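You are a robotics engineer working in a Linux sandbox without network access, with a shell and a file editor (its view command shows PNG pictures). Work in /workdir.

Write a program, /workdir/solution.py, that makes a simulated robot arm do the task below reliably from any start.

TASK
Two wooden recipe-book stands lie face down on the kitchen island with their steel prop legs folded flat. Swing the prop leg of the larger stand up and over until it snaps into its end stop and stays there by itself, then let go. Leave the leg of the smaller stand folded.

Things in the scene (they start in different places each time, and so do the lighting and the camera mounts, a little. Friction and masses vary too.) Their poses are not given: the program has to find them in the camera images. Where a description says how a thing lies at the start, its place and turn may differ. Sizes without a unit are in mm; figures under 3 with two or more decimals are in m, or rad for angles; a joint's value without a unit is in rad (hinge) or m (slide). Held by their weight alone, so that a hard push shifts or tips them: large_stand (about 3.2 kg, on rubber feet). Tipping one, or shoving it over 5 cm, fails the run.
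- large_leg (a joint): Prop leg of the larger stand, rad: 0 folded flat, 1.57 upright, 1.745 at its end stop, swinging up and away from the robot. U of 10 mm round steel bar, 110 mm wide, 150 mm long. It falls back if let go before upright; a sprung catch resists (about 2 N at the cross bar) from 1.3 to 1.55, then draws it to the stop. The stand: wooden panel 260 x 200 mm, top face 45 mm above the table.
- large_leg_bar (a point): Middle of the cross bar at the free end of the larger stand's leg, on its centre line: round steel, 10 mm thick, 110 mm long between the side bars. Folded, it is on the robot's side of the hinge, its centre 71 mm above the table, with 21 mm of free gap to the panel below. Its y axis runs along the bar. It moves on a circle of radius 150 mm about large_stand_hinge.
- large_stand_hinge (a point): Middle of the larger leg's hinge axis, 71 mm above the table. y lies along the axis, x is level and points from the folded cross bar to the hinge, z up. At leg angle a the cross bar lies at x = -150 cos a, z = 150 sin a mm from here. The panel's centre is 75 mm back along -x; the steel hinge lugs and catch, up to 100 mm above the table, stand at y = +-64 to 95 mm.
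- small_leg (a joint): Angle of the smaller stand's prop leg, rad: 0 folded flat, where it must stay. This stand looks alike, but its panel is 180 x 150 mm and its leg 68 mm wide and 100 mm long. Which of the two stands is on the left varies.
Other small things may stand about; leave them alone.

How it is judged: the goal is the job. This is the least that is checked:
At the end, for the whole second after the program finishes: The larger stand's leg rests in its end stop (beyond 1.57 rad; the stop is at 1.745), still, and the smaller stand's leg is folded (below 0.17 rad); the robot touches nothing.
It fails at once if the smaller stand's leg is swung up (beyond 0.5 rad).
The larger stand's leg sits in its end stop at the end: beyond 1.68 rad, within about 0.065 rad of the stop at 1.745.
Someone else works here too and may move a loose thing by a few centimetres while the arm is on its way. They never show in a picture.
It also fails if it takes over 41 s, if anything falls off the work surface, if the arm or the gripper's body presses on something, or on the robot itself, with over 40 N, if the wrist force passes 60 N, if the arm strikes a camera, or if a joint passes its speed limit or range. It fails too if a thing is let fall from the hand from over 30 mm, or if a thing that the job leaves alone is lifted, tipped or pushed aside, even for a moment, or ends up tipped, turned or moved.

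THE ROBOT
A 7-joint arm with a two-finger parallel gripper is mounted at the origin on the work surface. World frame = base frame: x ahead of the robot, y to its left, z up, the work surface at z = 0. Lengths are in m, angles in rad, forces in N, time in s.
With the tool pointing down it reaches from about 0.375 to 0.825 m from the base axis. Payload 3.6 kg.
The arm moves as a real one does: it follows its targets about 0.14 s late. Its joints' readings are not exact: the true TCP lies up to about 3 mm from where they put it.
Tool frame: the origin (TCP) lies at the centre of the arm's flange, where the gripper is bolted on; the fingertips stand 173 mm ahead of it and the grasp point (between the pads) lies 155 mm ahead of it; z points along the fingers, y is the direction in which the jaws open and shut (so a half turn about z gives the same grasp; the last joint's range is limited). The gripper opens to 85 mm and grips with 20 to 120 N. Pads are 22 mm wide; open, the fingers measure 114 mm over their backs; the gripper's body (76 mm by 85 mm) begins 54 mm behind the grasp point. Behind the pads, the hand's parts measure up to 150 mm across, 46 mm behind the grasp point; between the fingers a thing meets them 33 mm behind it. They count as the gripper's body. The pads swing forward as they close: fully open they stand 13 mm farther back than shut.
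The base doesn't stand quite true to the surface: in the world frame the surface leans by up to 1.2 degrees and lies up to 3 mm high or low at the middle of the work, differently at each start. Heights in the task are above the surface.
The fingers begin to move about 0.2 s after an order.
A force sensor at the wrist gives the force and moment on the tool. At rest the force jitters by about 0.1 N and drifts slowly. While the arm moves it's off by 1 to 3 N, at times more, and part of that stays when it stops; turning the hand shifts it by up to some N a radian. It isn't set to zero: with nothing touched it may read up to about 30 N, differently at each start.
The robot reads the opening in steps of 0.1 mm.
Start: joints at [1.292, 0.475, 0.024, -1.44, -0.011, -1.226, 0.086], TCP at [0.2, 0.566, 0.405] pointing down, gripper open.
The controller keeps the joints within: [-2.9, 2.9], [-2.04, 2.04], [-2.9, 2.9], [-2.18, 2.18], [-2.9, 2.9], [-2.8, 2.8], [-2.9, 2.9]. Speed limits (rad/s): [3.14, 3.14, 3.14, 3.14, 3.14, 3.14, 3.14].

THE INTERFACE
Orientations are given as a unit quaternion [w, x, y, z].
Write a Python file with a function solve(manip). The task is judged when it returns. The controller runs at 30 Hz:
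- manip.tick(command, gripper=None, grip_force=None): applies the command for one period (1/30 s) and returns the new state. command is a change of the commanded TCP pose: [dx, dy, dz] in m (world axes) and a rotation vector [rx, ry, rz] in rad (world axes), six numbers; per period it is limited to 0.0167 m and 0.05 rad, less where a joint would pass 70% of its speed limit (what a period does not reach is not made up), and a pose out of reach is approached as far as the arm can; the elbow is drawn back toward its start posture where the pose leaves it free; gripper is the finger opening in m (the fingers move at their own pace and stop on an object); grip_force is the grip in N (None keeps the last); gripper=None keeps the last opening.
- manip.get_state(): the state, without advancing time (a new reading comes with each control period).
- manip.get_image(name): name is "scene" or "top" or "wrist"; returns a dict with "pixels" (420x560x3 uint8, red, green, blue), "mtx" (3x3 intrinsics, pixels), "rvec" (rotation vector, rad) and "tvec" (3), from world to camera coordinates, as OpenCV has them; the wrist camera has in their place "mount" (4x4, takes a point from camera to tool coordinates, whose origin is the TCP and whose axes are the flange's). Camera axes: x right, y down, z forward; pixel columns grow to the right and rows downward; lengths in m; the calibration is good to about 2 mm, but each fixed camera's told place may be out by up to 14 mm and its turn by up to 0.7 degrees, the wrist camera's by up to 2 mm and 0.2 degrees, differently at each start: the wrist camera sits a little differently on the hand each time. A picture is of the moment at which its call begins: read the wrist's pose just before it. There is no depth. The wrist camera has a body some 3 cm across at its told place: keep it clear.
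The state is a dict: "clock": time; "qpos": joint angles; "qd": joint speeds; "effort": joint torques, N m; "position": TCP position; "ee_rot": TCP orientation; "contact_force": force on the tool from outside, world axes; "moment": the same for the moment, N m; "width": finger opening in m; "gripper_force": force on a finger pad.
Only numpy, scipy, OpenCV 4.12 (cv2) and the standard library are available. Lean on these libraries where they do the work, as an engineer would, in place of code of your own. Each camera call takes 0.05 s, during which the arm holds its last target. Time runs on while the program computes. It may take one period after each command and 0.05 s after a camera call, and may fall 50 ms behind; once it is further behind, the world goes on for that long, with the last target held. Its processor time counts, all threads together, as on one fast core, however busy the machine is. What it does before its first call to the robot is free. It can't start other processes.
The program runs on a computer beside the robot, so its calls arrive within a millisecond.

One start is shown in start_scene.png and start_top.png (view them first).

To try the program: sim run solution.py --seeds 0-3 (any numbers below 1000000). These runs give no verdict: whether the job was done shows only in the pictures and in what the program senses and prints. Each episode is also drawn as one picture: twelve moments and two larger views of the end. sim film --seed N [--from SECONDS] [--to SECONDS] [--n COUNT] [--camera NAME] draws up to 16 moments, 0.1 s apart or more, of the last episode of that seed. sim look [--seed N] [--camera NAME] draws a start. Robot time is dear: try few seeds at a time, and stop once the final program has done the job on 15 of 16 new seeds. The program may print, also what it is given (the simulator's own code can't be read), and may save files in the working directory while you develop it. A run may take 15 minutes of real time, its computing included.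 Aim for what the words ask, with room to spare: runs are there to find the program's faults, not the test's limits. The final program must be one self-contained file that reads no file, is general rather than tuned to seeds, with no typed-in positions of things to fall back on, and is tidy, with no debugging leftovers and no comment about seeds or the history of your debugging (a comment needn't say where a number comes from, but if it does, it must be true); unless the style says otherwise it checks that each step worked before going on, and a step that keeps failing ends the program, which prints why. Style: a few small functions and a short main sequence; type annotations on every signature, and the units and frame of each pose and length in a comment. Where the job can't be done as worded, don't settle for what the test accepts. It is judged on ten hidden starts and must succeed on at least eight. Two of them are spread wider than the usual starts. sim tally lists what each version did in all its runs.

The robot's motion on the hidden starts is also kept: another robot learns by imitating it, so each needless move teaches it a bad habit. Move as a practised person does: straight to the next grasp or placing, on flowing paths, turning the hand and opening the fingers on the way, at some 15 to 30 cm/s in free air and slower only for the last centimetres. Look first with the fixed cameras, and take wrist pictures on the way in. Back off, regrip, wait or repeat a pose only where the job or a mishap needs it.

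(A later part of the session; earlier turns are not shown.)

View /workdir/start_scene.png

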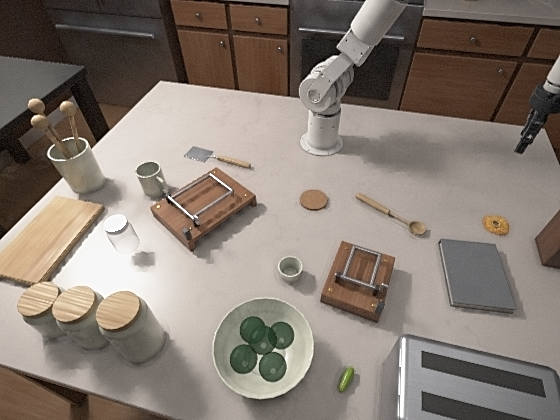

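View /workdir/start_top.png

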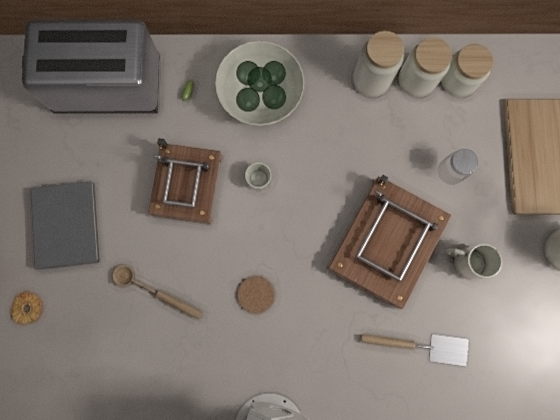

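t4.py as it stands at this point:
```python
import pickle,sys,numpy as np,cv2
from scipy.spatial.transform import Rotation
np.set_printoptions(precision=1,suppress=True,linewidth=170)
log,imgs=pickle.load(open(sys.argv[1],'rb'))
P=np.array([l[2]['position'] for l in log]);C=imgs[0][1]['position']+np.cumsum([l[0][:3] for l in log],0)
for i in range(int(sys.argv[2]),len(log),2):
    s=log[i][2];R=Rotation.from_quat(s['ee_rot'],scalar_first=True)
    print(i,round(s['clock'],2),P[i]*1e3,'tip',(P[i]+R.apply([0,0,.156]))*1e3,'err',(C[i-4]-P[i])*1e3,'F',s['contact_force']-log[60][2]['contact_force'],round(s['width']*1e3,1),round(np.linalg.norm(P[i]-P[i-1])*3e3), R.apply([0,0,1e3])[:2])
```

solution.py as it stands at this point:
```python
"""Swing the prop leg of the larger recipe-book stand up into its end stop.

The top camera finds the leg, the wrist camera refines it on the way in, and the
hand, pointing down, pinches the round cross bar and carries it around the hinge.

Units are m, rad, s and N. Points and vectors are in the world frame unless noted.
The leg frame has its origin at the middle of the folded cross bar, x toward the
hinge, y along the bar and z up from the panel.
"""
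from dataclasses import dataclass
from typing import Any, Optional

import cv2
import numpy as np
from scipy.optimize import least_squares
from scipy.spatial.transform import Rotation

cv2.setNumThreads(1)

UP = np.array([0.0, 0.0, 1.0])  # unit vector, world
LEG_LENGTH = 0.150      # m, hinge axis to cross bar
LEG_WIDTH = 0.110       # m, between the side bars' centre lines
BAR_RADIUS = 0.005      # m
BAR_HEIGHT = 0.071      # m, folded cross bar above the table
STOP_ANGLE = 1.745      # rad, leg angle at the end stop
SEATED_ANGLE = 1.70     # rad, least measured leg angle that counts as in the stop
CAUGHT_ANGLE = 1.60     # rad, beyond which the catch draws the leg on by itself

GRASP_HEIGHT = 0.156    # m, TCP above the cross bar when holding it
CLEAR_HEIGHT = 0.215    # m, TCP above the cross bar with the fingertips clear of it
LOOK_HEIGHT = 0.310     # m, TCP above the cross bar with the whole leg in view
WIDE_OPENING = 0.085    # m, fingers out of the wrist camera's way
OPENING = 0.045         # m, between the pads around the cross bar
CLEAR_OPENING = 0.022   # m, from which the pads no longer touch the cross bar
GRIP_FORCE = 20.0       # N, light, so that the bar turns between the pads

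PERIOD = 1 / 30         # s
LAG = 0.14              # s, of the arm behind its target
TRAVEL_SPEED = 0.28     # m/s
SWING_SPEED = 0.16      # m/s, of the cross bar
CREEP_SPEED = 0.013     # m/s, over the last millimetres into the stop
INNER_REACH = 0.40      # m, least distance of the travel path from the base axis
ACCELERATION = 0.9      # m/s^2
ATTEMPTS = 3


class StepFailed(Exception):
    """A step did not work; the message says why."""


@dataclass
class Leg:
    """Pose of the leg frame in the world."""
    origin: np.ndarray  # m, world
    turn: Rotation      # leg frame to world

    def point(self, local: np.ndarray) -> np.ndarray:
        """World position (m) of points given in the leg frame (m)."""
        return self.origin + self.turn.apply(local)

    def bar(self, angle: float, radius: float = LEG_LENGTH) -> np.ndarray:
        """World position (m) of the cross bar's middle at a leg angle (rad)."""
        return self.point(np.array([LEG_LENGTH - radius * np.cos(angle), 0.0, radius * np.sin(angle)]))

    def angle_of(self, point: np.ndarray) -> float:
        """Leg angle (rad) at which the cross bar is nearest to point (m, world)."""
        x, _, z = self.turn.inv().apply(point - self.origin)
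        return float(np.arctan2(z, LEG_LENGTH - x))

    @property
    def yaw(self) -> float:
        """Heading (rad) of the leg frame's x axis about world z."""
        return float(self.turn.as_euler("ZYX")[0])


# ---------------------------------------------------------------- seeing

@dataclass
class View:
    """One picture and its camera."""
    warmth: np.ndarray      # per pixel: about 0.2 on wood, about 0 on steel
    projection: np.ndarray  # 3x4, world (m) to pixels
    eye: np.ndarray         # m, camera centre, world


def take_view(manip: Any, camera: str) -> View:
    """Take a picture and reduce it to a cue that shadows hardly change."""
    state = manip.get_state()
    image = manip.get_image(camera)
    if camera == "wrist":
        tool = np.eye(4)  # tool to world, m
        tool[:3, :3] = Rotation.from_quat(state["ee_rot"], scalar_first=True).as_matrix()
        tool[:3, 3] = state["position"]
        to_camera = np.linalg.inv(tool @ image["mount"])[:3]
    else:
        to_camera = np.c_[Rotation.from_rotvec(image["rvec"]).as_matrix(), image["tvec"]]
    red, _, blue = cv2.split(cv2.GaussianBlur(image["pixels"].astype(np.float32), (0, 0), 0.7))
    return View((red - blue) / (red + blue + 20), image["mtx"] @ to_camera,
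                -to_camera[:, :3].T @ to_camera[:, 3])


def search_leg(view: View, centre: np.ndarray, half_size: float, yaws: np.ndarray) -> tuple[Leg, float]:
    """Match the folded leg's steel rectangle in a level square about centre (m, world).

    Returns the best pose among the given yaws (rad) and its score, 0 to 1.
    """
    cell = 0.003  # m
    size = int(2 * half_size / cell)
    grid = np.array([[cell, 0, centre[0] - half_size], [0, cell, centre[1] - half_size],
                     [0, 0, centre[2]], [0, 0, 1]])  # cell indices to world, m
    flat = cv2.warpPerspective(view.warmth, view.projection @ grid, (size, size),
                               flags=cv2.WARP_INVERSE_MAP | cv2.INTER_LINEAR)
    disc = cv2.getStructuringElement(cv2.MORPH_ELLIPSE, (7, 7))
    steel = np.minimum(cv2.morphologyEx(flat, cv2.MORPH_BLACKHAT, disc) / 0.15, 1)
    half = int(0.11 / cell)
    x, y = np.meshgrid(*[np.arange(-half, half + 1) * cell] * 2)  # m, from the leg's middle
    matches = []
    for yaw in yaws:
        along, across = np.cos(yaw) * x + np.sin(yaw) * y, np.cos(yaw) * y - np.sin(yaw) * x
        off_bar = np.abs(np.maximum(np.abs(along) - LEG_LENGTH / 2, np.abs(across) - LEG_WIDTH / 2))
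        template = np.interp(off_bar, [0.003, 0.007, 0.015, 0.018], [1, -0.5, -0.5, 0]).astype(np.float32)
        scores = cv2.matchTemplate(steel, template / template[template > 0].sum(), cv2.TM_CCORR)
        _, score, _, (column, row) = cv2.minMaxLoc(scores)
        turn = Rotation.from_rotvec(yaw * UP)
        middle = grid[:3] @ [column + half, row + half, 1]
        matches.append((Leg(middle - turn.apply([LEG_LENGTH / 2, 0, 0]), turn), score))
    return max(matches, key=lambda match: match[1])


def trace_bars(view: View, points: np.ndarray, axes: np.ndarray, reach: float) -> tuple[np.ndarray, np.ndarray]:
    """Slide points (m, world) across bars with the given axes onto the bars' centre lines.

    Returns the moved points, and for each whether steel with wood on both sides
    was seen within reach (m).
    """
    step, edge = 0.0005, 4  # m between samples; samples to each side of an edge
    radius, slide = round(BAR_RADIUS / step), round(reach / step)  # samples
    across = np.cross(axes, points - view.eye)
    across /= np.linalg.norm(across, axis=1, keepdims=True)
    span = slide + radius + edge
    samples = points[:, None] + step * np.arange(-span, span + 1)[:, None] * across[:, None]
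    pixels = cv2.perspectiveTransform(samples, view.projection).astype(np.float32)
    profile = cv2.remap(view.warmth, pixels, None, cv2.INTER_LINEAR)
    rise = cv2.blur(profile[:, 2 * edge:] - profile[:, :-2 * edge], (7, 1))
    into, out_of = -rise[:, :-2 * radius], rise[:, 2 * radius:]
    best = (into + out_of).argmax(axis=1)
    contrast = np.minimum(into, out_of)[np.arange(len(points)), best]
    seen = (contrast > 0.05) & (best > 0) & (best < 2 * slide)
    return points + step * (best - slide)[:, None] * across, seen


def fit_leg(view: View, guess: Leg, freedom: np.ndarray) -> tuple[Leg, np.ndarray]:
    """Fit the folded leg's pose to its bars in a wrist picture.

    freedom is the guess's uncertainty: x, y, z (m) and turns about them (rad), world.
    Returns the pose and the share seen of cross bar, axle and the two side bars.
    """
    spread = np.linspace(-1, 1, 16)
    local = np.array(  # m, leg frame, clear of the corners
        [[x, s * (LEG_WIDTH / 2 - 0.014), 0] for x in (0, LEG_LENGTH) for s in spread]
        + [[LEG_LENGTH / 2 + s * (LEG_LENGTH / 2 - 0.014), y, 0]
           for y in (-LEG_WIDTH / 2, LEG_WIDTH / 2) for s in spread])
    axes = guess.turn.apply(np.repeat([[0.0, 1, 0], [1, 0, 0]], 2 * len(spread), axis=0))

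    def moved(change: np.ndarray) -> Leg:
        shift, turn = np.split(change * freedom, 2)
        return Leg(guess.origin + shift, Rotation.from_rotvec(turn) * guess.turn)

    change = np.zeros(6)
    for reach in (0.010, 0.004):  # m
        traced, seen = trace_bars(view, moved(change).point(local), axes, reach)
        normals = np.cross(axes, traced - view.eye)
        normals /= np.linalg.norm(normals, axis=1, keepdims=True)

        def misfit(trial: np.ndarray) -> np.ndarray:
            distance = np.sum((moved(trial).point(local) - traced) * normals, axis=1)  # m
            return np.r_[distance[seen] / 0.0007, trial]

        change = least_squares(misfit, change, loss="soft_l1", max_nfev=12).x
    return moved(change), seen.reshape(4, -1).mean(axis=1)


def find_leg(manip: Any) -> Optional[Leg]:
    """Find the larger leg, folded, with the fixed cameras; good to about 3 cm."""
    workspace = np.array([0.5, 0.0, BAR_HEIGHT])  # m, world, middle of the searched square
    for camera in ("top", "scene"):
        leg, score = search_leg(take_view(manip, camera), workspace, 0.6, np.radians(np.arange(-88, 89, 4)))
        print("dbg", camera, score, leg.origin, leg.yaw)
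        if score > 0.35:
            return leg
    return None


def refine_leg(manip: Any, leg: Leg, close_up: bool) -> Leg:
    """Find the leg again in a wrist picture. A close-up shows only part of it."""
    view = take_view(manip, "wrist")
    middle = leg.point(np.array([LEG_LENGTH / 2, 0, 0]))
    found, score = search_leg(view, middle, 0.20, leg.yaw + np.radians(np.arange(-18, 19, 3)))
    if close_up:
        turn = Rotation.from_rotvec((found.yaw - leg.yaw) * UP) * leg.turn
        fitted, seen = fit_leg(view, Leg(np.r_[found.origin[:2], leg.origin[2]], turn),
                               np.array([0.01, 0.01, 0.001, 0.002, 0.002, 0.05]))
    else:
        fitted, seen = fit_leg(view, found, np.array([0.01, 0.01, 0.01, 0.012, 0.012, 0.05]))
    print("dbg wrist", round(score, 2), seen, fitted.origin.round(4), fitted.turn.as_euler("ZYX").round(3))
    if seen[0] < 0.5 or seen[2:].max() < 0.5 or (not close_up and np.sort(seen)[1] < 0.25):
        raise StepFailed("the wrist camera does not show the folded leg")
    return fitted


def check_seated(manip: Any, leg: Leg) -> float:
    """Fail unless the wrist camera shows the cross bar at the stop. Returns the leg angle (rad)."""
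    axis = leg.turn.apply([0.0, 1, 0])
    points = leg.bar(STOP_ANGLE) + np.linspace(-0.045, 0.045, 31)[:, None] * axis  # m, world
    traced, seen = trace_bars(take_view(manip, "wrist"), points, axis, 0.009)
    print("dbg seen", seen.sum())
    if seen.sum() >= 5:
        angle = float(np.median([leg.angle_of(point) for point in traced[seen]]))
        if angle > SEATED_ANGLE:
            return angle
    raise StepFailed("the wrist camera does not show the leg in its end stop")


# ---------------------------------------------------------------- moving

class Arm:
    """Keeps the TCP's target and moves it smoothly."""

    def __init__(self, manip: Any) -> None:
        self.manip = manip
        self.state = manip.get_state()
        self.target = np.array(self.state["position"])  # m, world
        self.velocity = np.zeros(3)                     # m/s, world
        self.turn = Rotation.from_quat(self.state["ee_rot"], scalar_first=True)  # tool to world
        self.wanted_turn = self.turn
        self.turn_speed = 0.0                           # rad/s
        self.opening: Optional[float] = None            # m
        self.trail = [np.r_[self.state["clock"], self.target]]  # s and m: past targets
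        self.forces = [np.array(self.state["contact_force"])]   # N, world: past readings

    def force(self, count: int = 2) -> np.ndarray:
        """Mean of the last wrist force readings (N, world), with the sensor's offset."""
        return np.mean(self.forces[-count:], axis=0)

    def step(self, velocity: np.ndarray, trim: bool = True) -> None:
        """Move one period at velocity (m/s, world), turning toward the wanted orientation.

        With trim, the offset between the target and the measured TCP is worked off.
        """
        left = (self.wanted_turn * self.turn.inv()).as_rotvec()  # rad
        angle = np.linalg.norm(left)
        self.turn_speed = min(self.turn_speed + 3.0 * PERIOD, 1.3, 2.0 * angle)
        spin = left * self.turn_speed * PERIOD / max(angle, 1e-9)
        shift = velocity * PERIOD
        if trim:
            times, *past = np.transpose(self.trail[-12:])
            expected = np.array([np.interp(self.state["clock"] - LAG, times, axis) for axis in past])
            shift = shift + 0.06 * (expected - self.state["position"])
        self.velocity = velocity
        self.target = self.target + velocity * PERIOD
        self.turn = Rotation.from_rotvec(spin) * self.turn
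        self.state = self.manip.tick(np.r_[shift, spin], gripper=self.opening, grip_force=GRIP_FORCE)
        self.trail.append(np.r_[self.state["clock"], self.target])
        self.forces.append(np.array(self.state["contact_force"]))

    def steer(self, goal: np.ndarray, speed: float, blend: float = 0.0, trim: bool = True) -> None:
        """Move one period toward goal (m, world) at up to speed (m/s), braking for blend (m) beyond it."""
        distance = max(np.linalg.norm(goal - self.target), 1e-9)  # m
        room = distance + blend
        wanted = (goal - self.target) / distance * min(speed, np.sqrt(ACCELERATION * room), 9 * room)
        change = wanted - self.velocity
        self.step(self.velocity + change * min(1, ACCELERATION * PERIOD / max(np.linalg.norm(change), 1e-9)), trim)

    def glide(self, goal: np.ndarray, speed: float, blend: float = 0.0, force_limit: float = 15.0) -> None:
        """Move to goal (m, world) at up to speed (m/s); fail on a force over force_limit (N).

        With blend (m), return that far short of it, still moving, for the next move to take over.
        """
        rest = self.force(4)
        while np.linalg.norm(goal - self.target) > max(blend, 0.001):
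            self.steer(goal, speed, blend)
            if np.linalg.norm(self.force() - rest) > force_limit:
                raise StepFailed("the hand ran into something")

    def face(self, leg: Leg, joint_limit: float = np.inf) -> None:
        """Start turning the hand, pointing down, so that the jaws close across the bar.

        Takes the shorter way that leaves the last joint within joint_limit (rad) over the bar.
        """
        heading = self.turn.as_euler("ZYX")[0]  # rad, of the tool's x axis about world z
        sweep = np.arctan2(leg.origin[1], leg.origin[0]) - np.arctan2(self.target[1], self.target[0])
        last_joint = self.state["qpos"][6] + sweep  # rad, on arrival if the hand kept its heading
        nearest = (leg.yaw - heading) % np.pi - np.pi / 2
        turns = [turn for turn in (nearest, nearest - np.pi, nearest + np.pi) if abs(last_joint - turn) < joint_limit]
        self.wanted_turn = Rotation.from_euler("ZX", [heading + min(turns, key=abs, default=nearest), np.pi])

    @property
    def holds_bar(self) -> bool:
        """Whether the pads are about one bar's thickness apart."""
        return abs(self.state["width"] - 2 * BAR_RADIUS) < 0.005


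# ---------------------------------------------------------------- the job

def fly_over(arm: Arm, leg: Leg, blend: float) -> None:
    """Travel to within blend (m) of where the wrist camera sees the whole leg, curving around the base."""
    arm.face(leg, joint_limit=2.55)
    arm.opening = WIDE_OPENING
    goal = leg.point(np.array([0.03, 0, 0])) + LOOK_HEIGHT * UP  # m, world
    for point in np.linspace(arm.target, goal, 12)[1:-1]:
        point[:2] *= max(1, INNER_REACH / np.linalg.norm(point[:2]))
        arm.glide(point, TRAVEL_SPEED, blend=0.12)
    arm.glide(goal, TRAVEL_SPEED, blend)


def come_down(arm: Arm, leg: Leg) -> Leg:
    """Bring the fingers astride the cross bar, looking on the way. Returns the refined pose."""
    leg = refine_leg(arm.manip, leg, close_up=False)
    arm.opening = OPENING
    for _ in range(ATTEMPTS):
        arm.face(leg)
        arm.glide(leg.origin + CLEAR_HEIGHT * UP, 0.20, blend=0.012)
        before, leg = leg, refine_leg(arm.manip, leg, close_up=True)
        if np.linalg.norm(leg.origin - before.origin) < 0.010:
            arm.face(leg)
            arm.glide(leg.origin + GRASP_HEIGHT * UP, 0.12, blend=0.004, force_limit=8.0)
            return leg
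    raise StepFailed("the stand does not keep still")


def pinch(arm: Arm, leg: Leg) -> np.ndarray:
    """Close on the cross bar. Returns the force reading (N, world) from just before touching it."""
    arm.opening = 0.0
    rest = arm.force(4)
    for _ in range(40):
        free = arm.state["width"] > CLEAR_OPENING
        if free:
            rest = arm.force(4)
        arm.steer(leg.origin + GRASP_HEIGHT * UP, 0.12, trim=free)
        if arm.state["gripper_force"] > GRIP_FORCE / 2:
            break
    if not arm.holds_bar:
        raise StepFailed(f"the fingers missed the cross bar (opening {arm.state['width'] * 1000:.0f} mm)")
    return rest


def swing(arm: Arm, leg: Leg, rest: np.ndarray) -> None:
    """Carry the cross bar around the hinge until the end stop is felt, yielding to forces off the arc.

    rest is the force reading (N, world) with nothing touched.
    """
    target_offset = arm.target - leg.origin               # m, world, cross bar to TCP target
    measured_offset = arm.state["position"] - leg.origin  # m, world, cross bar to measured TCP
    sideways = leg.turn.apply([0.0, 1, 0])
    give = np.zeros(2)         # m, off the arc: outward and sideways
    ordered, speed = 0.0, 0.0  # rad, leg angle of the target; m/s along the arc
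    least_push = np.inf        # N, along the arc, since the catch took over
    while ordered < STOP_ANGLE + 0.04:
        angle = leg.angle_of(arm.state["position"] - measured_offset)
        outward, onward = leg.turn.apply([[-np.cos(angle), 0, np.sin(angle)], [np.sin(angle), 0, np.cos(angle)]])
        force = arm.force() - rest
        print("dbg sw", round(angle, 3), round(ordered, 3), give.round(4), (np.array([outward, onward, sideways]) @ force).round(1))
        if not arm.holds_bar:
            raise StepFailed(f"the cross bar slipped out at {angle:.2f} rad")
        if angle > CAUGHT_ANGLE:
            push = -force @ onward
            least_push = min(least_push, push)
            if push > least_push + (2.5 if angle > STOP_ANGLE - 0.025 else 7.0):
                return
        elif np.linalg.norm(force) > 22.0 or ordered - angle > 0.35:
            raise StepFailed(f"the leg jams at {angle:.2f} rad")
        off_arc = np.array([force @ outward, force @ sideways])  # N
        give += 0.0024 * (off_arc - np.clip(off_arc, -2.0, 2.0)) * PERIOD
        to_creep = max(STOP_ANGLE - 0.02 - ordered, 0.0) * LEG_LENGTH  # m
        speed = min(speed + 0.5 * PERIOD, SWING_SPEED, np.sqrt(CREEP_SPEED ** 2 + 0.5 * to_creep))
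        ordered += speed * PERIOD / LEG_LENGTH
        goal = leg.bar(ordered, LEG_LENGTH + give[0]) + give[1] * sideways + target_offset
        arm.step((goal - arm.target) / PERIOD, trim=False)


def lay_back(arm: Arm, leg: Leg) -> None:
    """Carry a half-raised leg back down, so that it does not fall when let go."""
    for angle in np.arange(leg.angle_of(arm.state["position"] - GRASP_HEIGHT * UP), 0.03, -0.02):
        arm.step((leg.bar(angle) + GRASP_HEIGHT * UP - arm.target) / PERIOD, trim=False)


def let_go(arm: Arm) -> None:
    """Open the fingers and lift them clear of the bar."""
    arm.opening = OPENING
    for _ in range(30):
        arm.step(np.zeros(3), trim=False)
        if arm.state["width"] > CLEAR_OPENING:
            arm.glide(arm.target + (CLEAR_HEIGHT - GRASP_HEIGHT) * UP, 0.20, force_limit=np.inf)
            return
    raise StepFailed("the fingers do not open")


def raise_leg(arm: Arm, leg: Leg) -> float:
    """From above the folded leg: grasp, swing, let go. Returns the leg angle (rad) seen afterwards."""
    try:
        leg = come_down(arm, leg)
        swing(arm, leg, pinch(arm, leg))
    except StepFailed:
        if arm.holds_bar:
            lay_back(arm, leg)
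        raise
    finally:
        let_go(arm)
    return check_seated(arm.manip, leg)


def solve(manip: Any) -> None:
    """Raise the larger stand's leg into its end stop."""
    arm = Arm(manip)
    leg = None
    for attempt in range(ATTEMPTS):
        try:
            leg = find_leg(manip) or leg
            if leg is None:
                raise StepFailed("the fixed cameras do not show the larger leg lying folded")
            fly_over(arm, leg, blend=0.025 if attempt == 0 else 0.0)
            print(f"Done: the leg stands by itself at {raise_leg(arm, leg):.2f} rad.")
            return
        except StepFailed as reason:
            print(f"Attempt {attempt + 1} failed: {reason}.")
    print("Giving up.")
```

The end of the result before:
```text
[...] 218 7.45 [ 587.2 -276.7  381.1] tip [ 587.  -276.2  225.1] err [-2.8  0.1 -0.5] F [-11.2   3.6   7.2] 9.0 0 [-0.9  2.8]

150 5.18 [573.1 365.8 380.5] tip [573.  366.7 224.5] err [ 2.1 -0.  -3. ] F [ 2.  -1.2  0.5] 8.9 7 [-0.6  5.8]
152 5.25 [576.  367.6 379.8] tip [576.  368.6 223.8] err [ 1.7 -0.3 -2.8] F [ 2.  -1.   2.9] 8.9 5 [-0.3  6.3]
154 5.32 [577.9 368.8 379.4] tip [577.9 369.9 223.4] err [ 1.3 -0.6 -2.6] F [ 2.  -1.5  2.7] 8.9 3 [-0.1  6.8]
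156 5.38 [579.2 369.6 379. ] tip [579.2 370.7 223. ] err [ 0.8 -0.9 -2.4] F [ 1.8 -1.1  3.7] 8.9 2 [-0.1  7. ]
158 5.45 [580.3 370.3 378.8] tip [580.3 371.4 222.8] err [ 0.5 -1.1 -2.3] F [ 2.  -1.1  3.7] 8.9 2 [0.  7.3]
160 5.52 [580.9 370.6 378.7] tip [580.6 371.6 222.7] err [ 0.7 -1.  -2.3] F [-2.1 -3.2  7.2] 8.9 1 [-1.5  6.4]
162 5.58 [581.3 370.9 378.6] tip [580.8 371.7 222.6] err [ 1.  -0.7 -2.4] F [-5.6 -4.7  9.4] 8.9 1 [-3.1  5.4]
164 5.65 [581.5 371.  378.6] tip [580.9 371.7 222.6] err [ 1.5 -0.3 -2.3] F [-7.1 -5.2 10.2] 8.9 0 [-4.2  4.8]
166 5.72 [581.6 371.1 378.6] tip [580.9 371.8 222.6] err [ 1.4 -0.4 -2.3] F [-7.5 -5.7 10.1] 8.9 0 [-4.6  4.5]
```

```bash
cd /workdir; cat > edit.py <<'E'
s=open('solution.py').read()
s=s.replace('''else 7.0):
                return
''','''else 7.0):
                arm.step(-onward * CREEP_SPEED * LAG / PERIOD, trim=False)  # cancel the travel still to come
                return
''')
s=s.replace('''        goal = leg.bar(ordered, LEG_LENGTH + give[0]) + give[1] * sideways + target_offset
''','''        rolled = BAR_RADIUS * min(ordered, 1.2)  # m, the turning bar rolls toward the fingertips
        goal = leg.bar(ordered, LEG_LENGTH + give[0]) + give[1] * sideways + rolled * UP + target_offset
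''')
s=s.replace("GRASP_HEIGHT = 0.156","GRASP_HEIGHT = 0.155")
open('solution.py','w').write(s)
E
python3 edit.py; cat solution.py rec.py > dev.py; sim run dev.py --seeds 39-42 > out.txt; awk '!/dbg sw/ || (++n%4==0)' out.txt; for f in $(grep -o '/workdir/data.*' out.txt); do echo; python3 t4.py $f 60 | tail -17 | head -7| cut -c1-140; done
```

```text
seed 39: ran (9.07 s)
  peaks (forces smoothed over 0.04 s; joint_speed as a share of its limit): {'wrist_N': 12.6, 'joint_speed': 0.28}
  printed:
    dbg top 0.6875878572463989 [ 0.4791827  -0.08923174  0.071     ] 0.06981317007977318
    dbg wrist 0.63 [1.     0.8125 0.6875 1.    ] [ 0.4776 -0.0846  0.0747] [0.06  0.001 0.003]
    dbg wrist 0.64 [1.     0.5625 0.75   1.    ] [ 0.477  -0.0853  0.0742] [0.065 0.001 0.003]
    dbg sw -0.001 0.022 [0. 0.] [1.2 5.1 0.6]
    dbg sw 0.011 0.104 [0. 0.] [-2.  -1.6 -0.3]
    dbg sw 0.099 0.238 [-0.0006  0.    ] [-3.9 -2.2 -0.6]
    dbg sw 0.229 0.38 [-0.0008  0.    ] [-0.3 -3.2 -1. ]
    dbg sw 0.372 0.522 [-0.0008  0.    ] [-1.8 -2.3  0.1]
    dbg sw 0.514 0.664 [-0.0008  0.    ] [ 1.1 -2.3 -1.8]
    dbg sw 0.655 0.807 [-0.0006  0.    ] [ 5.5 -2.3 -1.3]
    dbg sw 0.801 0.949 [0.0008 0.    ] [ 4.8 -2.4 -0.2]
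    dbg sw 0.957 1.091 [0.001 0.   ] [-2.4 -1.9 -1.5]
    dbg sw 1.097 1.233 [0.0008 0.    ] [-4.1 -1.6 -1. ]
    dbg sw 1.23 1.376 [0.0002 0.    ] [-1.5 -1.8 -1.8]
    dbg sw 1.366 1.508 [0.0008 0.    ] [ 7.2 -4.  -1.3]
    dbg sw 1.489 1.611 [0.0021 0.    ] [ 4.5 -2.3 -1.5]
    dbg sw 1.587 1.682 [0.0025 0.    ] [ 1.3 -1.1 -1.5]
    dbg sw 1.66 1.722 [0.0025 0.    ] [-0.2  0.2 -1.7]
    dbg sw 1.703 1.735 [0.0025 0.    ] [ 1.5  0.2 -1.2]
    dbg sw 1.722 1.746 [ 0.0025 -0.0001] [ 2.6 -1.7 -2.9]
    dbg seen 22
    Done: the leg stands by itself at 1.73 rad.
    /workdir/data/r85862_116434.pkl
seed 40: ran (9.6 s)
  peaks (forces smoothed over 0.04 s; joint_speed as a share of its limit): {'wrist_N': 12.67, 'joint_speed': 0.26}
  printed:
    dbg top 0.5878840088844299 [ 0.41839639 -0.19425606  0.071     ] -0.5585053606381855
    dbg wrist 0.67 [1.     0.875  0.6875 1.    ] [ 0.4354 -0.1856  0.0768] [-0.561  0.012 -0.018]
    dbg wrist 0.76 [1.    0.875 0.75  1.   ] [ 0.434  -0.1826  0.0757] [-0.562  0.012 -0.018]
    dbg sw -0.0 0.011 [-0.  0.] [-0.2  4.1 -0.4]
    dbg sw 0.009 0.078 [-0.0002  0.    ] [-7.9 -1.6  0.2]
    dbg sw 0.073 0.202 [-0.0024  0.    ] [-7.6 -3.   0.8]
    dbg sw 0.187 0.344 [-0.0036  0.    ] [-2.4 -2.  -2.1]
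    dbg sw 0.324 0.487 [-0.0036 -0.    ] [-0.9 -2.1  0.2]
    dbg sw 0.464 0.629 [-0.0036 -0.    ] [ 1. -3. -0.]
    dbg sw 0.604 0.771 [-0.0033 -0.    ] [ 6.9 -2.3 -0.5]
    dbg sw 0.747 0.913 [-0.0012 -0.    ] [ 9.8 -3.   0. ]
    dbg sw 0.906 1.056 [ 0.0003 -0.    ] [-2.9 -2.2 -1.1]
    dbg sw 1.052 1.198 [-0.0008 -0.    ] [-9.4 -1.  -1.7]
    dbg sw 1.185 1.34 [-0.0024 -0.    ] [-0.7 -2.3 -0.9]
    dbg sw 1.325 1.478 [-0.0017 -0.    ] [ 5.4 -1.8 -0.4]
    dbg sw 1.454 1.588 [-0.0007 -0.    ] [ 5.5 -2.6 -1.2]
    dbg sw 1.561 1.667 [-0.0002 -0.    ] [ 2.9 -2.4 -1.4]
    dbg sw 1.641 1.715 [ 0.0001 -0.    ] [ 2.4 -0.3 -2.5]
    dbg sw 1.692 1.732 [ 0.0001 -0.0003] [-1.1  0.3 -3.4]
    dbg sw 1.715 1.743 [ 0.0001 -0.0007] [-2.6  0.4 -3.3]
    dbg sw 1.729 1.755 [-0.0002 -0.0011] [-3.6  0.2 -3.5]
    dbg sw 1.739 1.767 [-0.0006 -0.0016] [-2.4 -1.9 -3. ]
    dbg seen 22
    Done: the leg stands by itself at 1.74 rad.
    /workdir/data/r98332_100692.pkl
seed 41: ran (7.9 s)
  peaks (forces smoothed over 0.04 s; joint_speed as a share of its limit): {'wrist_N': 9.76, 'joint_speed': 0.5}
  printed:
    dbg top 0.7184190154075623 [0.42439639 0.28125606 0.071     ] 0.5585053606381855
    dbg wrist 0.75 [1.     0.9375 0.6875 1.    ] [0.4349 0.2714 0.0711] [ 0.585  0.007 -0.017]
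    dbg wrist 0.68 [1.     0.6875 0.6875 1.    ] [0.4343 0.2706 0.0705] [ 0.586  0.008 -0.018]
    dbg sw 0.0 0.022 [0. 0.] [0.7 2.  0.5]
    dbg sw 0.01 0.104 [0. 0.] [-3.9 -2.1  0.3]
    dbg sw 0.098 0.238 [-0.0006  0.    ] [-2.3 -2.   0.1]
    dbg sw 0.23 0.38 [-0.0006  0.    ] [-0.7 -2.6  0.5]
    dbg sw 0.373 0.522 [-0.0006  0.    ] [-1.4 -2.7 -1.2]
    dbg sw 0.518 0.664 [-0.0006  0.    ] [-2.7 -3.8 -0.6]
    dbg sw 0.66 0.807 [-0.0007  0.    ] [-0.6 -2.5 -1.3]
    dbg sw 0.817 0.949 [-0.0007 -0.    ] [-2.5 -2.6 -2.1]
    dbg sw 0.961 1.091 [-0.0011 -0.0001] [-4.4 -1.2 -2.7]
    dbg sw 1.098 1.233 [-0.0019 -0.0002] [-4.9 -1.9 -1.9]
    dbg sw 1.234 1.376 [-0.0025 -0.0002] [ 2.6 -2.2 -1.1]
    dbg sw 1.37 1.508 [-0.0016 -0.0002] [ 7.8 -3.6 -2.4]
    dbg sw 1.493 1.611 [ 0.0001 -0.0002] [ 3.7 -1.9 -1.3]
    dbg sw 1.591 1.682 [ 0.0002 -0.0003] [ 1.1 -1.3 -2.3]
    dbg sw 1.662 1.722 [ 0.0002 -0.0005] [ 1.5 -0.7 -2.7]
    dbg sw 1.705 1.735 [ 0.0002 -0.0006] [ 2.1 -0.4 -2. ]
    dbg sw 1.725 1.746 [ 0.0003 -0.0006] [ 2.4 -0.4 -2. ]
    dbg sw 1.738 1.758 [ 0.0004 -0.0006] [ 3.5 -1.5 -1.9]
    dbg seen 22
    Done: the leg stands by itself at 1.75 rad.
    /workdir/data/r94626_832220.pkl
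seed 42: ran (8.2 s)
  peaks (forces smoothed over 0.04 s; joint_speed as a share of its limit): {'wrist_N': 10.97, 'joint_speed': 0.36}
  printed:
    dbg top 0.5299903750419617 [0.41763893 0.22740662 0.071     ] 0.20943951023931956
    dbg wrist 0.65 [1.     0.9375 0.75   1.    ] [0.4091 0.2328 0.0782] [ 0.186 -0.003  0.004]
    dbg wrist 0.7 [1.     0.6875 0.75   1.    ] [0.4086 0.2323 0.0778] [ 0.188 -0.003  0.004]
    dbg sw -0.0 0.011 [0. 0.] [ 0.1  1.6 -0.5]
    dbg sw 0.004 0.078 [-0.0001  0.    ] [-6.9 -1.2  1.6]
    dbg sw 0.067 0.202 [-0.0019  0.0001] [-7.2 -2.3  2. ]
    dbg sw 0.183 0.344 [-0.0032  0.0001] [-3.5 -2.1 -0.5]
    dbg sw 0.32 0.487 [-0.0033  0.0001] [-0.3 -2.2  0.2]
    dbg sw 0.462 0.629 [-0.0033  0.0001] [ 3.3 -2.7  2.2]
    dbg sw 0.603 0.771 [-0.0025  0.0001] [ 6.1 -2.9  1.2]
    dbg sw 0.748 0.913 [-0.0009  0.0001] [ 7.  -2.3  0. ]
    dbg sw 0.909 1.056 [-0.0003  0.0001] [-2.8 -1.2 -0.9]
    dbg sw 1.054 1.198 [-0.0007  0.0001] [-3.9 -0.9 -1.3]
    dbg sw 1.189 1.34 [-0.0014  0.0001] [-1.2 -1.  -0.5]
    dbg sw 1.329 1.478 [-0.0009  0.0001] [ 2.5 -2.7 -1.6]
    dbg sw 1.459 1.588 [-0.0008  0.0001] [ 3.2 -2.6 -1.4]
    dbg sw 1.567 1.667 [-0.0006  0.0001] [ 0.5 -0.9 -1.2]
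    dbg sw 1.648 1.715 [-0.0006  0.0001] [ 0.7 -0.5 -0.5]
    dbg sw 1.699 1.732 [-0.0007  0.0001] [-3.3  0.7  0.2]
    dbg sw 1.721 1.743 [-0.0011  0.0001] [-4.4 -0.1 -1. ]
    dbg sw 1.735 1.755 [-0.002   0.0001] [-4.8  0.4 -1.3]
    dbg sw 1.747 1.767 [-0.0026  0.0001] [-1.2 -1.2 -1.3]
    dbg seen 21
    Done: the leg stands by itself at 1.75 rad.
    /workdir/data/r90185_663379.pkl
seed 39 drawn, picture: /workdir/pics/film_15_39.png
seed 40 drawn, picture: /workdir/pics/film_15_40.png
seed 41 drawn, picture: /workdir/pics/film_15_41.png
seed 42 drawn, picture: /workdir/pics/film_15_42.png
4 run

194 6.65 [649.4 -78.  385.9] tip [649.5 -77.3 229.9] err [ 2.1  2.8 -4.3] F [ 0.4 -1.4  2.4] 8.9 2 [0.7 4.6]
196 6.72 [650.6 -77.7 385.6] tip [650.6 -77.2 229.6] err [ 1.8  2.5 -4.2] F [-1.5 -2.1  4.2] 8.9 2 [-0.2  3.1]
198 6.78 [651.2 -77.4 385.6] tip [650.8 -77.2 229.6] err [ 2.1  2.3 -4.2] F [-6.3 -1.3  6.3] 8.9 1 [-2.6  1.3]
200 6.85 [651.4 -77.2 385.6] tip [650.9 -77.2 229.6] err [ 2.7  2.1 -4.4] F [-7.7 -1.6  6.4] 8.9 0 [-3.6  0.2]
202 6.92 [651.5 -77.2 385.5] tip [650.9 -77.2 229.5] err [ 1.3  2.  -4.1] F [-8.6 -1.1  7.9] 8.9 0 [-3.8  0.1]
204 6.98 [651.6 -77.2 385.5] tip [651.  -77.2 229.5] err [ 1.2  2.  -4.1] F [-9.5 -0.9  9.1] 8.9 0 [-4.   0.1]
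206 7.05 [652.8 -75.6 384.7] tip [653.2 -74.6 228.7] err [-0.1  0.3 -3.2] F [ 0.4 -0.7 -0.9] 17.3 5 [2.  5.9]

210 7.18 [ 585.2 -275.3  380.7] tip [ 585.6 -275.4  224.7] err [-3.5  1.3  0.3] F [-2.4 -3.6 -2.9] 9.0 1 [ 2.7 -0.3]
212 7.25 [ 586.  -275.9  380.6] tip [ 586.5 -275.9  224.6] err [-3.7  1.3  0.1] F [-2.  -2.9 -3.2] 9.0 1 [ 3.3 -0.3]
214 7.32 [ 586.3 -276.2  380.5] tip [ 586.7 -276.1  224.5] err [-3.5  1.  -0.2] F [-6.   0.1  1.6] 9.0 1 [2.3 1. ]
216 7.38 [ 586.5 -276.3  380.4] tip [ 586.8 -276.1  224.4] err [-3.1  0.4 -0.5] F [-8.   1.3  4.3] 9.0 0 [1.9 1.3]
218 7.45 [ 586.6 -276.4  380.4] tip [ 586.9 -276.2  224.4] err [-4.5  1.1 -0.3] F [-9.4  2.   6.4] 9.0 0 [1.5 1.3]
220 7.52 [ 586.8 -276.4  380.3] tip [ 586.9 -276.2  224.3] err [-4.6  1.2 -0.2] F [-10.8   2.9   8.2] 9.0 0 [1.  1.3]
222 7.58 [ 588.2 -276.2  379.8] tip [ 589.4 -276.2  223.8] err [-6.1  1.   0.2] F [ 1.  -0.3 -0.7] 17.4 3 [7.2 0.4]

158 5.45 [579.5 369.7 378.2] tip [579.5 370.9 222.2] err [ 0.5 -1.1 -2.3] F [ 1.9 -1.   3.8] 8.9 2 [0.  7.3]
160 5.52 [580.4 370.3 377.9] tip [580.4 371.4 221.9] err [ 0.3 -1.2 -2.1] F [ 2.3 -0.8  3.8] 8.9 2 [0.  7.5]
162 5.58 [580.9 370.6 377.8] tip [580.7 371.6 221.8] err [ 0.5 -1.  -2.1] F [-2.1 -3.1  6.7] 8.9 1 [-1.5  6.5]
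164 5.65 [581.2 370.8 377.7] tip [580.8 371.7 221.7] err [ 0.9 -0.8 -2.1] F [-4.5 -4.   9.3] 8.9 0 [-2.8  5.7]
166 5.72 [581.2 370.8 377.8] tip [580.8 371.7 221.8] err [ 1.7 -0.3 -2.2] F [-4.3 -4.2  8.2] 8.9 0 [-2.8  5.8]
168 5.78 [581.2 370.7 377.8] tip [580.8 371.6 221.8] err [ 0.2 -1.2 -1.9] F [-4.3 -4.4  8.1] 8.9 0 [-2.9  5.8]
170 5.85 [581.4 371.1 377.6] tip [581.  372.2 221.6] err [ 0.  -1.6 -1.7] F [ 1.8 -0.3  1.5] 12.6 1 [-2.2  7. ]

168 5.78 [581.9 262.8 384.5] tip [582.5 262.6 228.5] err [-1.4  2.2 -0.1] F [-0.4 -0.2 -4. ] 9.0 1 [ 4. -1.]
170 5.85 [582.7 262.9 384.3] tip [583.4 262.8 228.3] err [-1.5  2.2 -0.5] F [-3.  -0.9 -0. ] 9.0 1 [ 4.2 -1. ]
172 5.92 [583.1 263.1 384.2] tip [583.5 262.9 228.2] err [-1.1  2.1 -1. ] F [-6.8 -2.6  3.1] 9.0 1 [ 3.2 -1.7]
174 5.98 [583.1 263.2 384.2] tip [583.6 262.9 228.2] err [-0.4  2.1 -1.3] F [-7.5 -3.4  3.9] 9.0 0 [ 3.  -2.1]
176 6.05 [583.2 263.3 384.2] tip [583.6 262.9 228.2] err [-1.8  1.8 -1.1] F [-8.3 -3.9  4.8] 9.0 0 [ 3.  -2.3]
178 6.12 [583.2 263.3 384.1] tip [583.7 262.9 228.1] err [-1.8  1.8 -1. ] F [-9.4 -3.9  5.6] 9.0 0 [ 3.  -2.2]
180 6.18 [584.1 264.1 384. ] tip [585.3 264.2 228. ] err [-2.7  1.1 -0.9] F [-0.7  0.7 -0.7] 17.4 2 [8.2 1.1]
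```

```bash
cd /workdir; sed -i '/print("dbg/d' solution.py; sed -i 's/found, score = search_leg(view, middle/found, _ = search_leg(view, middle/' solution.py
cat > f1.py <<'E'

_face=Arm.face
Arm.face=lambda s,leg,joint_limit=np.inf:_face(s,leg,min(joint_limit,1.5) if joint_limit<9 else joint_limit)
_find=find_leg
def find_leg(m):
    l=_find(m); return Leg(l.origin+[-.035,.045,0],Rotation.from_rotvec([0,0,.15])*l.turn)
_ref=refine_leg
def refine_leg(m,leg,close_up):
    l=_ref(m,leg,close_up); print(m.get_state()['clock'],close_up,l.origin.round(4),round(l.yaw,3),m.get_state()['qpos'][6])
    return l if close_up else Leg(l.origin+[.03,-.03,0],Rotation.from_rotvec([0,0,-.12])*l.turn)
E
cat > f2.py <<'E'

_n=[0]
_find=find_leg
def find_leg(m):
    l=_find(m); _n[0]+=1; print('find',m.get_state()['clock'],l and l.origin.round(3)); return l if _n[0]>1 else Leg(l.origin+[.03,-.045,0],l.turn)
_ref=refine_leg
def refine_leg(m,leg,close_up):
    l=_ref(m,leg,close_up); print(close_up,l.origin.round(4))
    return Leg(l.point(np.array([.045,0,0])),l.turn) if _n[0]==1 else l
_step=Arm.step
def step(s,v,trim=True):
    _step(s,v,trim)
    if _n[0]==2 and s.holds_bar and s.state['position'][2]>.33: s.forces[-1]=s.forces[-1]+40
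Arm.step=step
E
cat solution.py f1.py > dev1.py; cat solution.py f2.py > dev2.py; sim run dev1.py --seeds 13; sim run dev2.py --seeds 15
```

```text
seed 13: ran (12.0 s)
  peaks (forces smoothed over 0.04 s; joint_speed as a share of its limit): {'wrist_N': 10.13, 'joint_speed': 0.28}
  printed:
    Attempt 1 failed: the wrist camera does not show the folded leg.
    4.65 False [ 0.3955 -0.2891  0.0698] 0.024 0.843355877624979
    5.4333 True [ 0.3947 -0.2899  0.0733] 0.022 0.8829569226255238
    5.9167 True [ 0.3947 -0.2899  0.0733] 0.022 0.8693984226456116
    Done: the leg stands by itself at 1.76 rad.
seed 13 drawn, picture: /workdir/pics/film_16_13.png
1 run
seed 15: ran (18.57 s)
  peaks (forces smoothed over 0.04 s; joint_speed as a share of its limit): {'wrist_N': 17.45, 'joint_speed': 0.19}
  printed:
    find 0.05 [0.421 0.241 0.071]
    False [0.4211 0.2312 0.0757]
    True [0.4182 0.2345 0.0741]
    Attempt 1 failed: the fingers missed the cross bar (opening 0 mm).
    find 5.5333 [0.421 0.241 0.071]
    False [0.4188 0.2337 0.076 ]
    True [0.4183 0.234  0.0733]
    Attempt 2 failed: the leg jams at 0.77 rad.
    find 11.2833 [0.421 0.238 0.071]
    False [0.4205 0.2327 0.0762]
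    True [0.4197 0.2333 0.0737]
    Done: the leg stands by itself at 1.74 rad.
seed 15 drawn, picture: /workdir/pics/film_17_15.png
1 run
```

View /workdir/pics/film_16_13.png

View /workdir/pics/film_17_15.png

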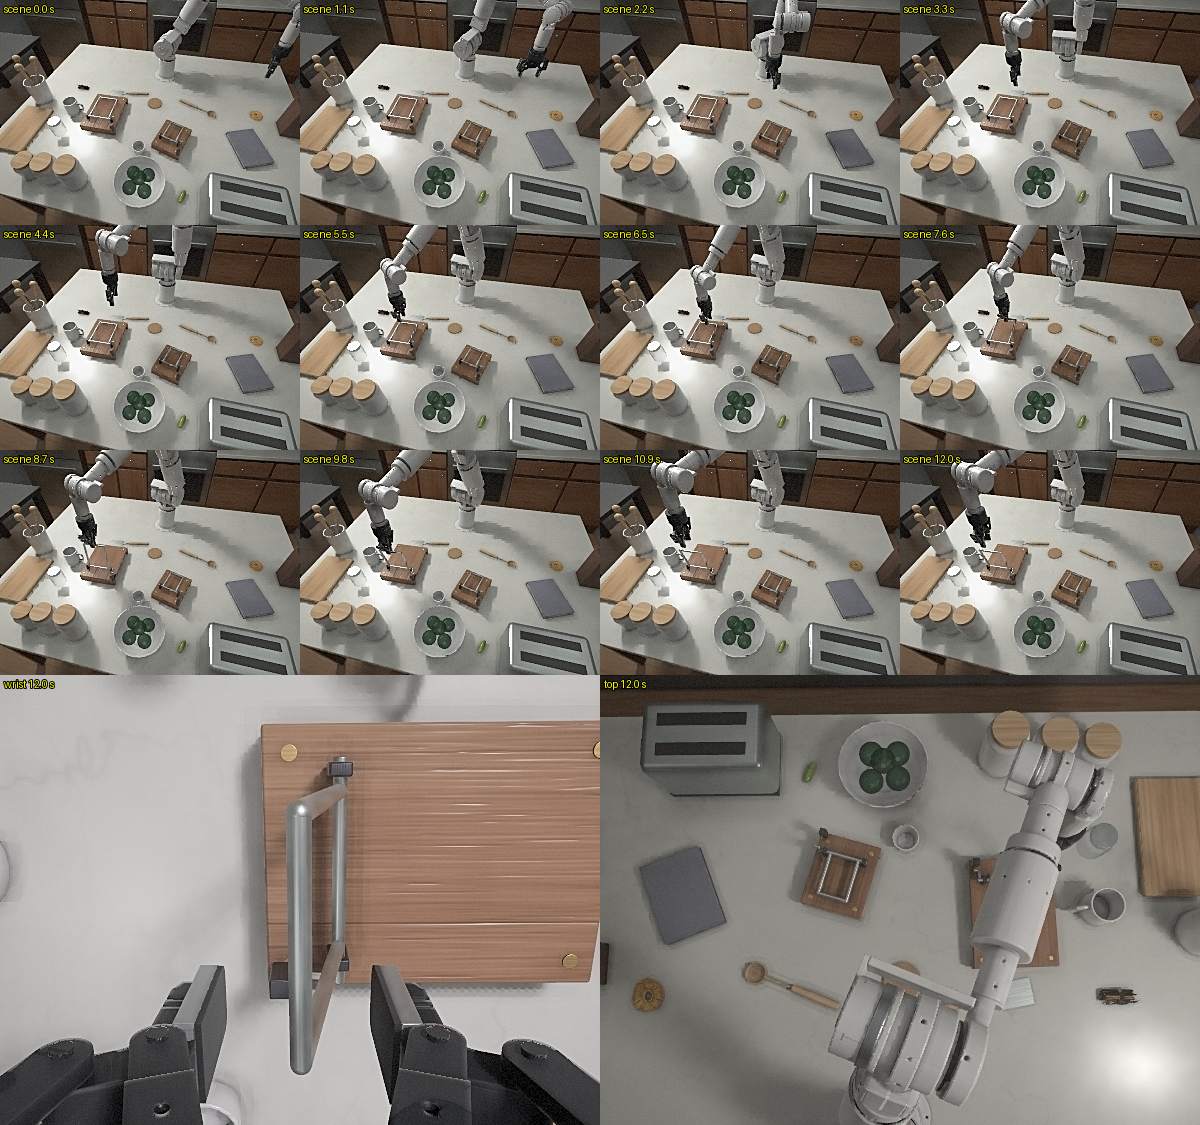

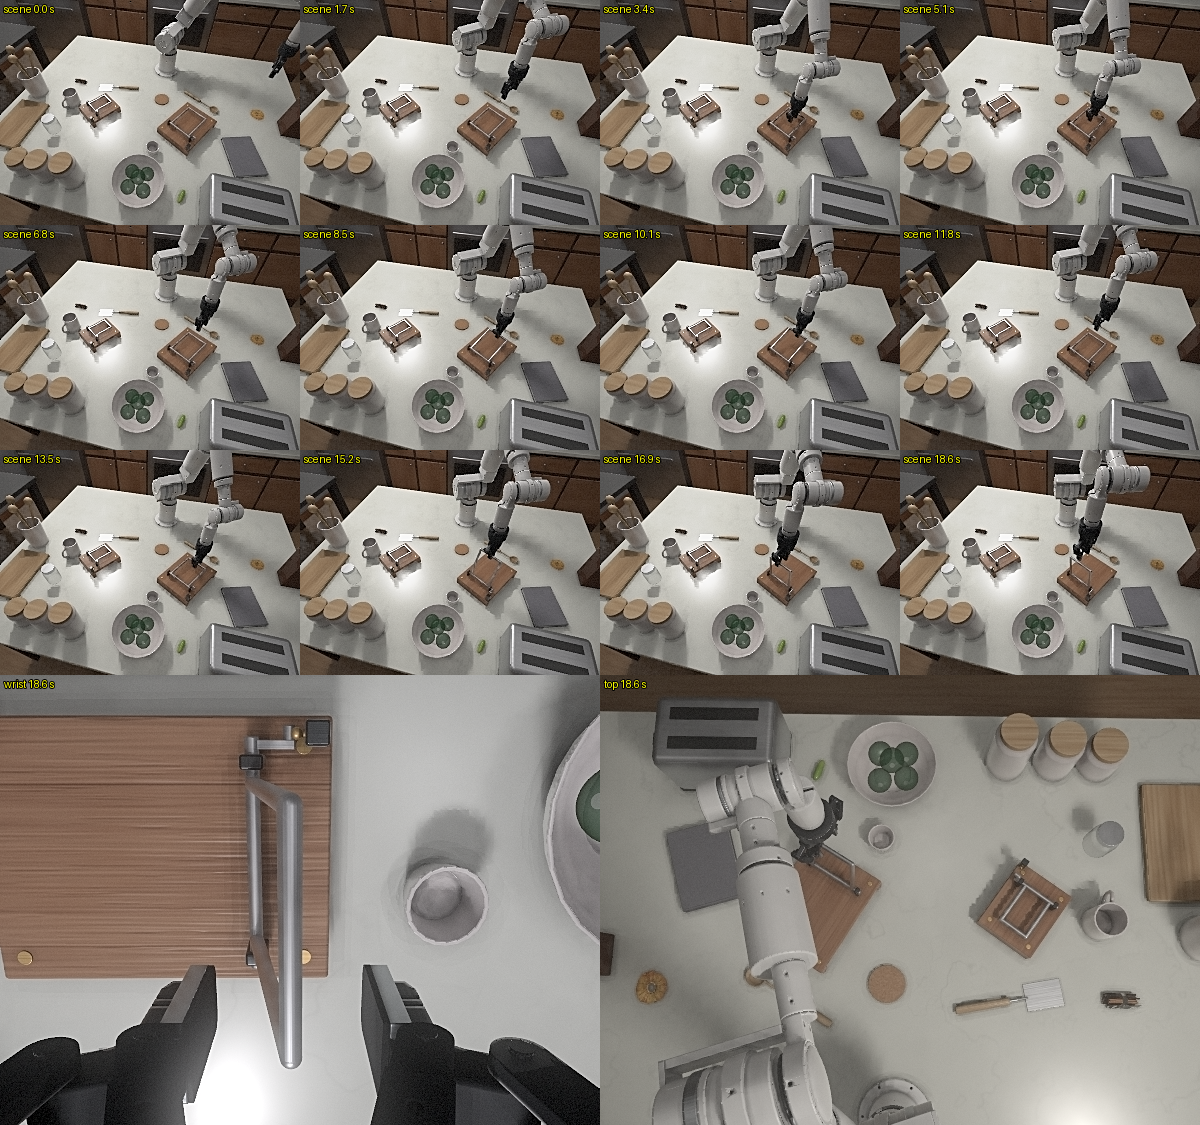

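```bash
cd /workdir; cat > edit.py <<'E'
s=open('solution.py').read()
def rep(a,b):
    global s
    assert s.count(a)==1,a
    s=s.replace(a,b)
rep('''close_up: bool) -> Leg:
    """Find the leg again in a wrist picture. A close-up shows only part of it."""''','''close_up: bool) -> tuple[Leg, bool]:
    """Find the leg again in a wrist picture. Returns its pose and whether all four bars showed.

    A close-up shows only part of the leg, so it leans on the height and tilt already found.
    """''')
rep('''    if seen[0] < 0.5 or seen[2:].max() < 0.5 or (not close_up and np.sort(seen)[1] < 0.25):
        raise StepFailed("the wrist camera does not show the folded leg")
    return fitted
''','''    if min(seen[:2].max(), seen[2:].max()) < (0.5 if close_up else 0.2):
        raise StepFailed("the wrist camera does not show the folded leg")
    return fitted, bool(seen.min() > 0.2)
''')
rep('''leg: Leg, joint_limit: float = np.inf) -> None:''','''leg: Leg) -> None:''')
rep("within joint_limit (rad) over the bar","within its range over the bar")
rep('''        nearest = (leg.yaw''','''        limit = 2.85 - 0.15 * abs(sweep)            # rad, with room for the elbow's drift on the way
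        nearest = (leg.yaw''')
rep("abs(last_joint - turn) < joint_limit","abs(last_joint - turn) < limit")
rep("arm.face(leg, joint_limit=2.55)","arm.face(leg)")
rep('''    arm.glide(goal, TRAVEL_SPEED, blend)
''','''    arm.glide(goal, TRAVEL_SPEED, blend)
    while (arm.wanted_turn * arm.turn.inv()).magnitude() > 0.3:
        arm.steer(goal, TRAVEL_SPEED)
''')
rep('''    leg = refine_leg(arm.manip, leg, close_up=False)
''','''    leg, whole = refine_leg(arm.manip, leg, close_up=False)
    if not whole:  # the stand has been moved partly out of view
        fly_over(arm, leg, blend=0.015)
        leg, _ = refine_leg(arm.manip, leg, close_up=False)
''')
rep('''        before, leg = leg, refine_leg(arm.manip, leg, close_up=True)
        if np.linalg.norm(leg.origin - before.origin) < 0.010:''','''        expected = leg.origin
        leg, _ = refine_leg(arm.manip, leg, close_up=True)
        if np.linalg.norm(leg.origin - expected) < 0.010:''')
rep('''    for angle in np.arange(leg.angle_of(arm.state["position"] - GRASP_HEIGHT * UP), 0.03, -0.02):
        arm.step((leg.bar(angle) + GRASP_HEIGHT * UP - arm.target) / PERIOD, trim=False)
''','''    start = leg.angle_of(arm.target - GRASP_HEIGHT * UP)       # rad
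    off_arc = arm.target - GRASP_HEIGHT * UP - leg.bar(start)  # m, world
    for angle in np.arange(start, 0.03, -0.02):
        goal = leg.bar(angle) + GRASP_HEIGHT * UP + off_arc * angle / start
        arm.step((goal - arm.target) / PERIOD, trim=False)
''')
open('solution.py','w').write(s)
E
python3 edit.py
cat > f1.py <<'E'

_find=find_leg
def find_leg(m):
    l=_find(m); return Leg(l.origin+[-.035,.05,0],Rotation.from_rotvec([0,0,.15])*l.turn)
_ref=refine_leg
def refine_leg(m,leg,close_up):
    l,w=_ref(m,leg,close_up); print(m.get_state()['clock'],close_up,w,l.origin.round(4),round(l.yaw,3),m.get_state()['qpos'][6])
    return l,w
_step=Arm.step
_j=[0]
def step(s,v,trim=True):
    _step(s,v,trim)
    if not _j[0] and s.holds_bar and s.state['position'][2]>.33 and s.state['position'][1]>0: s.forces[-1]=s.forces[-1]+80;_j[0]=1
Arm.step=step
E
cat solution.py f1.py > dev1.py; sim run dev1.py --seeds 35-36
```

```text
seed 35: ran (9.85 s)
  peaks (forces smoothed over 0.04 s; joint_speed as a share of its limit): {'wrist_N': 8.96, 'joint_speed': 0.47}
  printed:
    2.8667 False False [ 0.4886 -0.1914  0.0712] 0.409 -2.3202222740092773
    3.2167 False True [ 0.4881 -0.1919  0.0709] 0.409 -2.3960045040807825
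    3.8667 True True [ 0.4875 -0.1922  0.0705] 0.409 -2.4091753011945487
    Done: the leg stands by itself at 1.75 rad.
seed 36: ran (13.78 s)
  peaks (forces smoothed over 0.04 s; joint_speed as a share of its limit): {'wrist_N': 9.97, 'joint_speed': 0.4}
  printed:
    1.3667 False True [0.4633 0.2985 0.0717] 0.13 -0.9548924060958363
    2.0167 True False [0.4629 0.2979 0.0717] 0.129 -1.0688576896153084
    Attempt 1 failed: the leg jams at 0.78 rad.
    7.45 False True [0.4631 0.2983 0.0716] 0.131 -1.0721170098413426
    8.1 True True [0.4629 0.2978 0.0713] 0.131 -1.077846353726619
    Done: the leg stands by itself at 1.75 rad.
seed 35 drawn, picture: /workdir/pics/film_19_35.png
seed 36 drawn, picture: /workdir/pics/film_19_36.png
2 run
```

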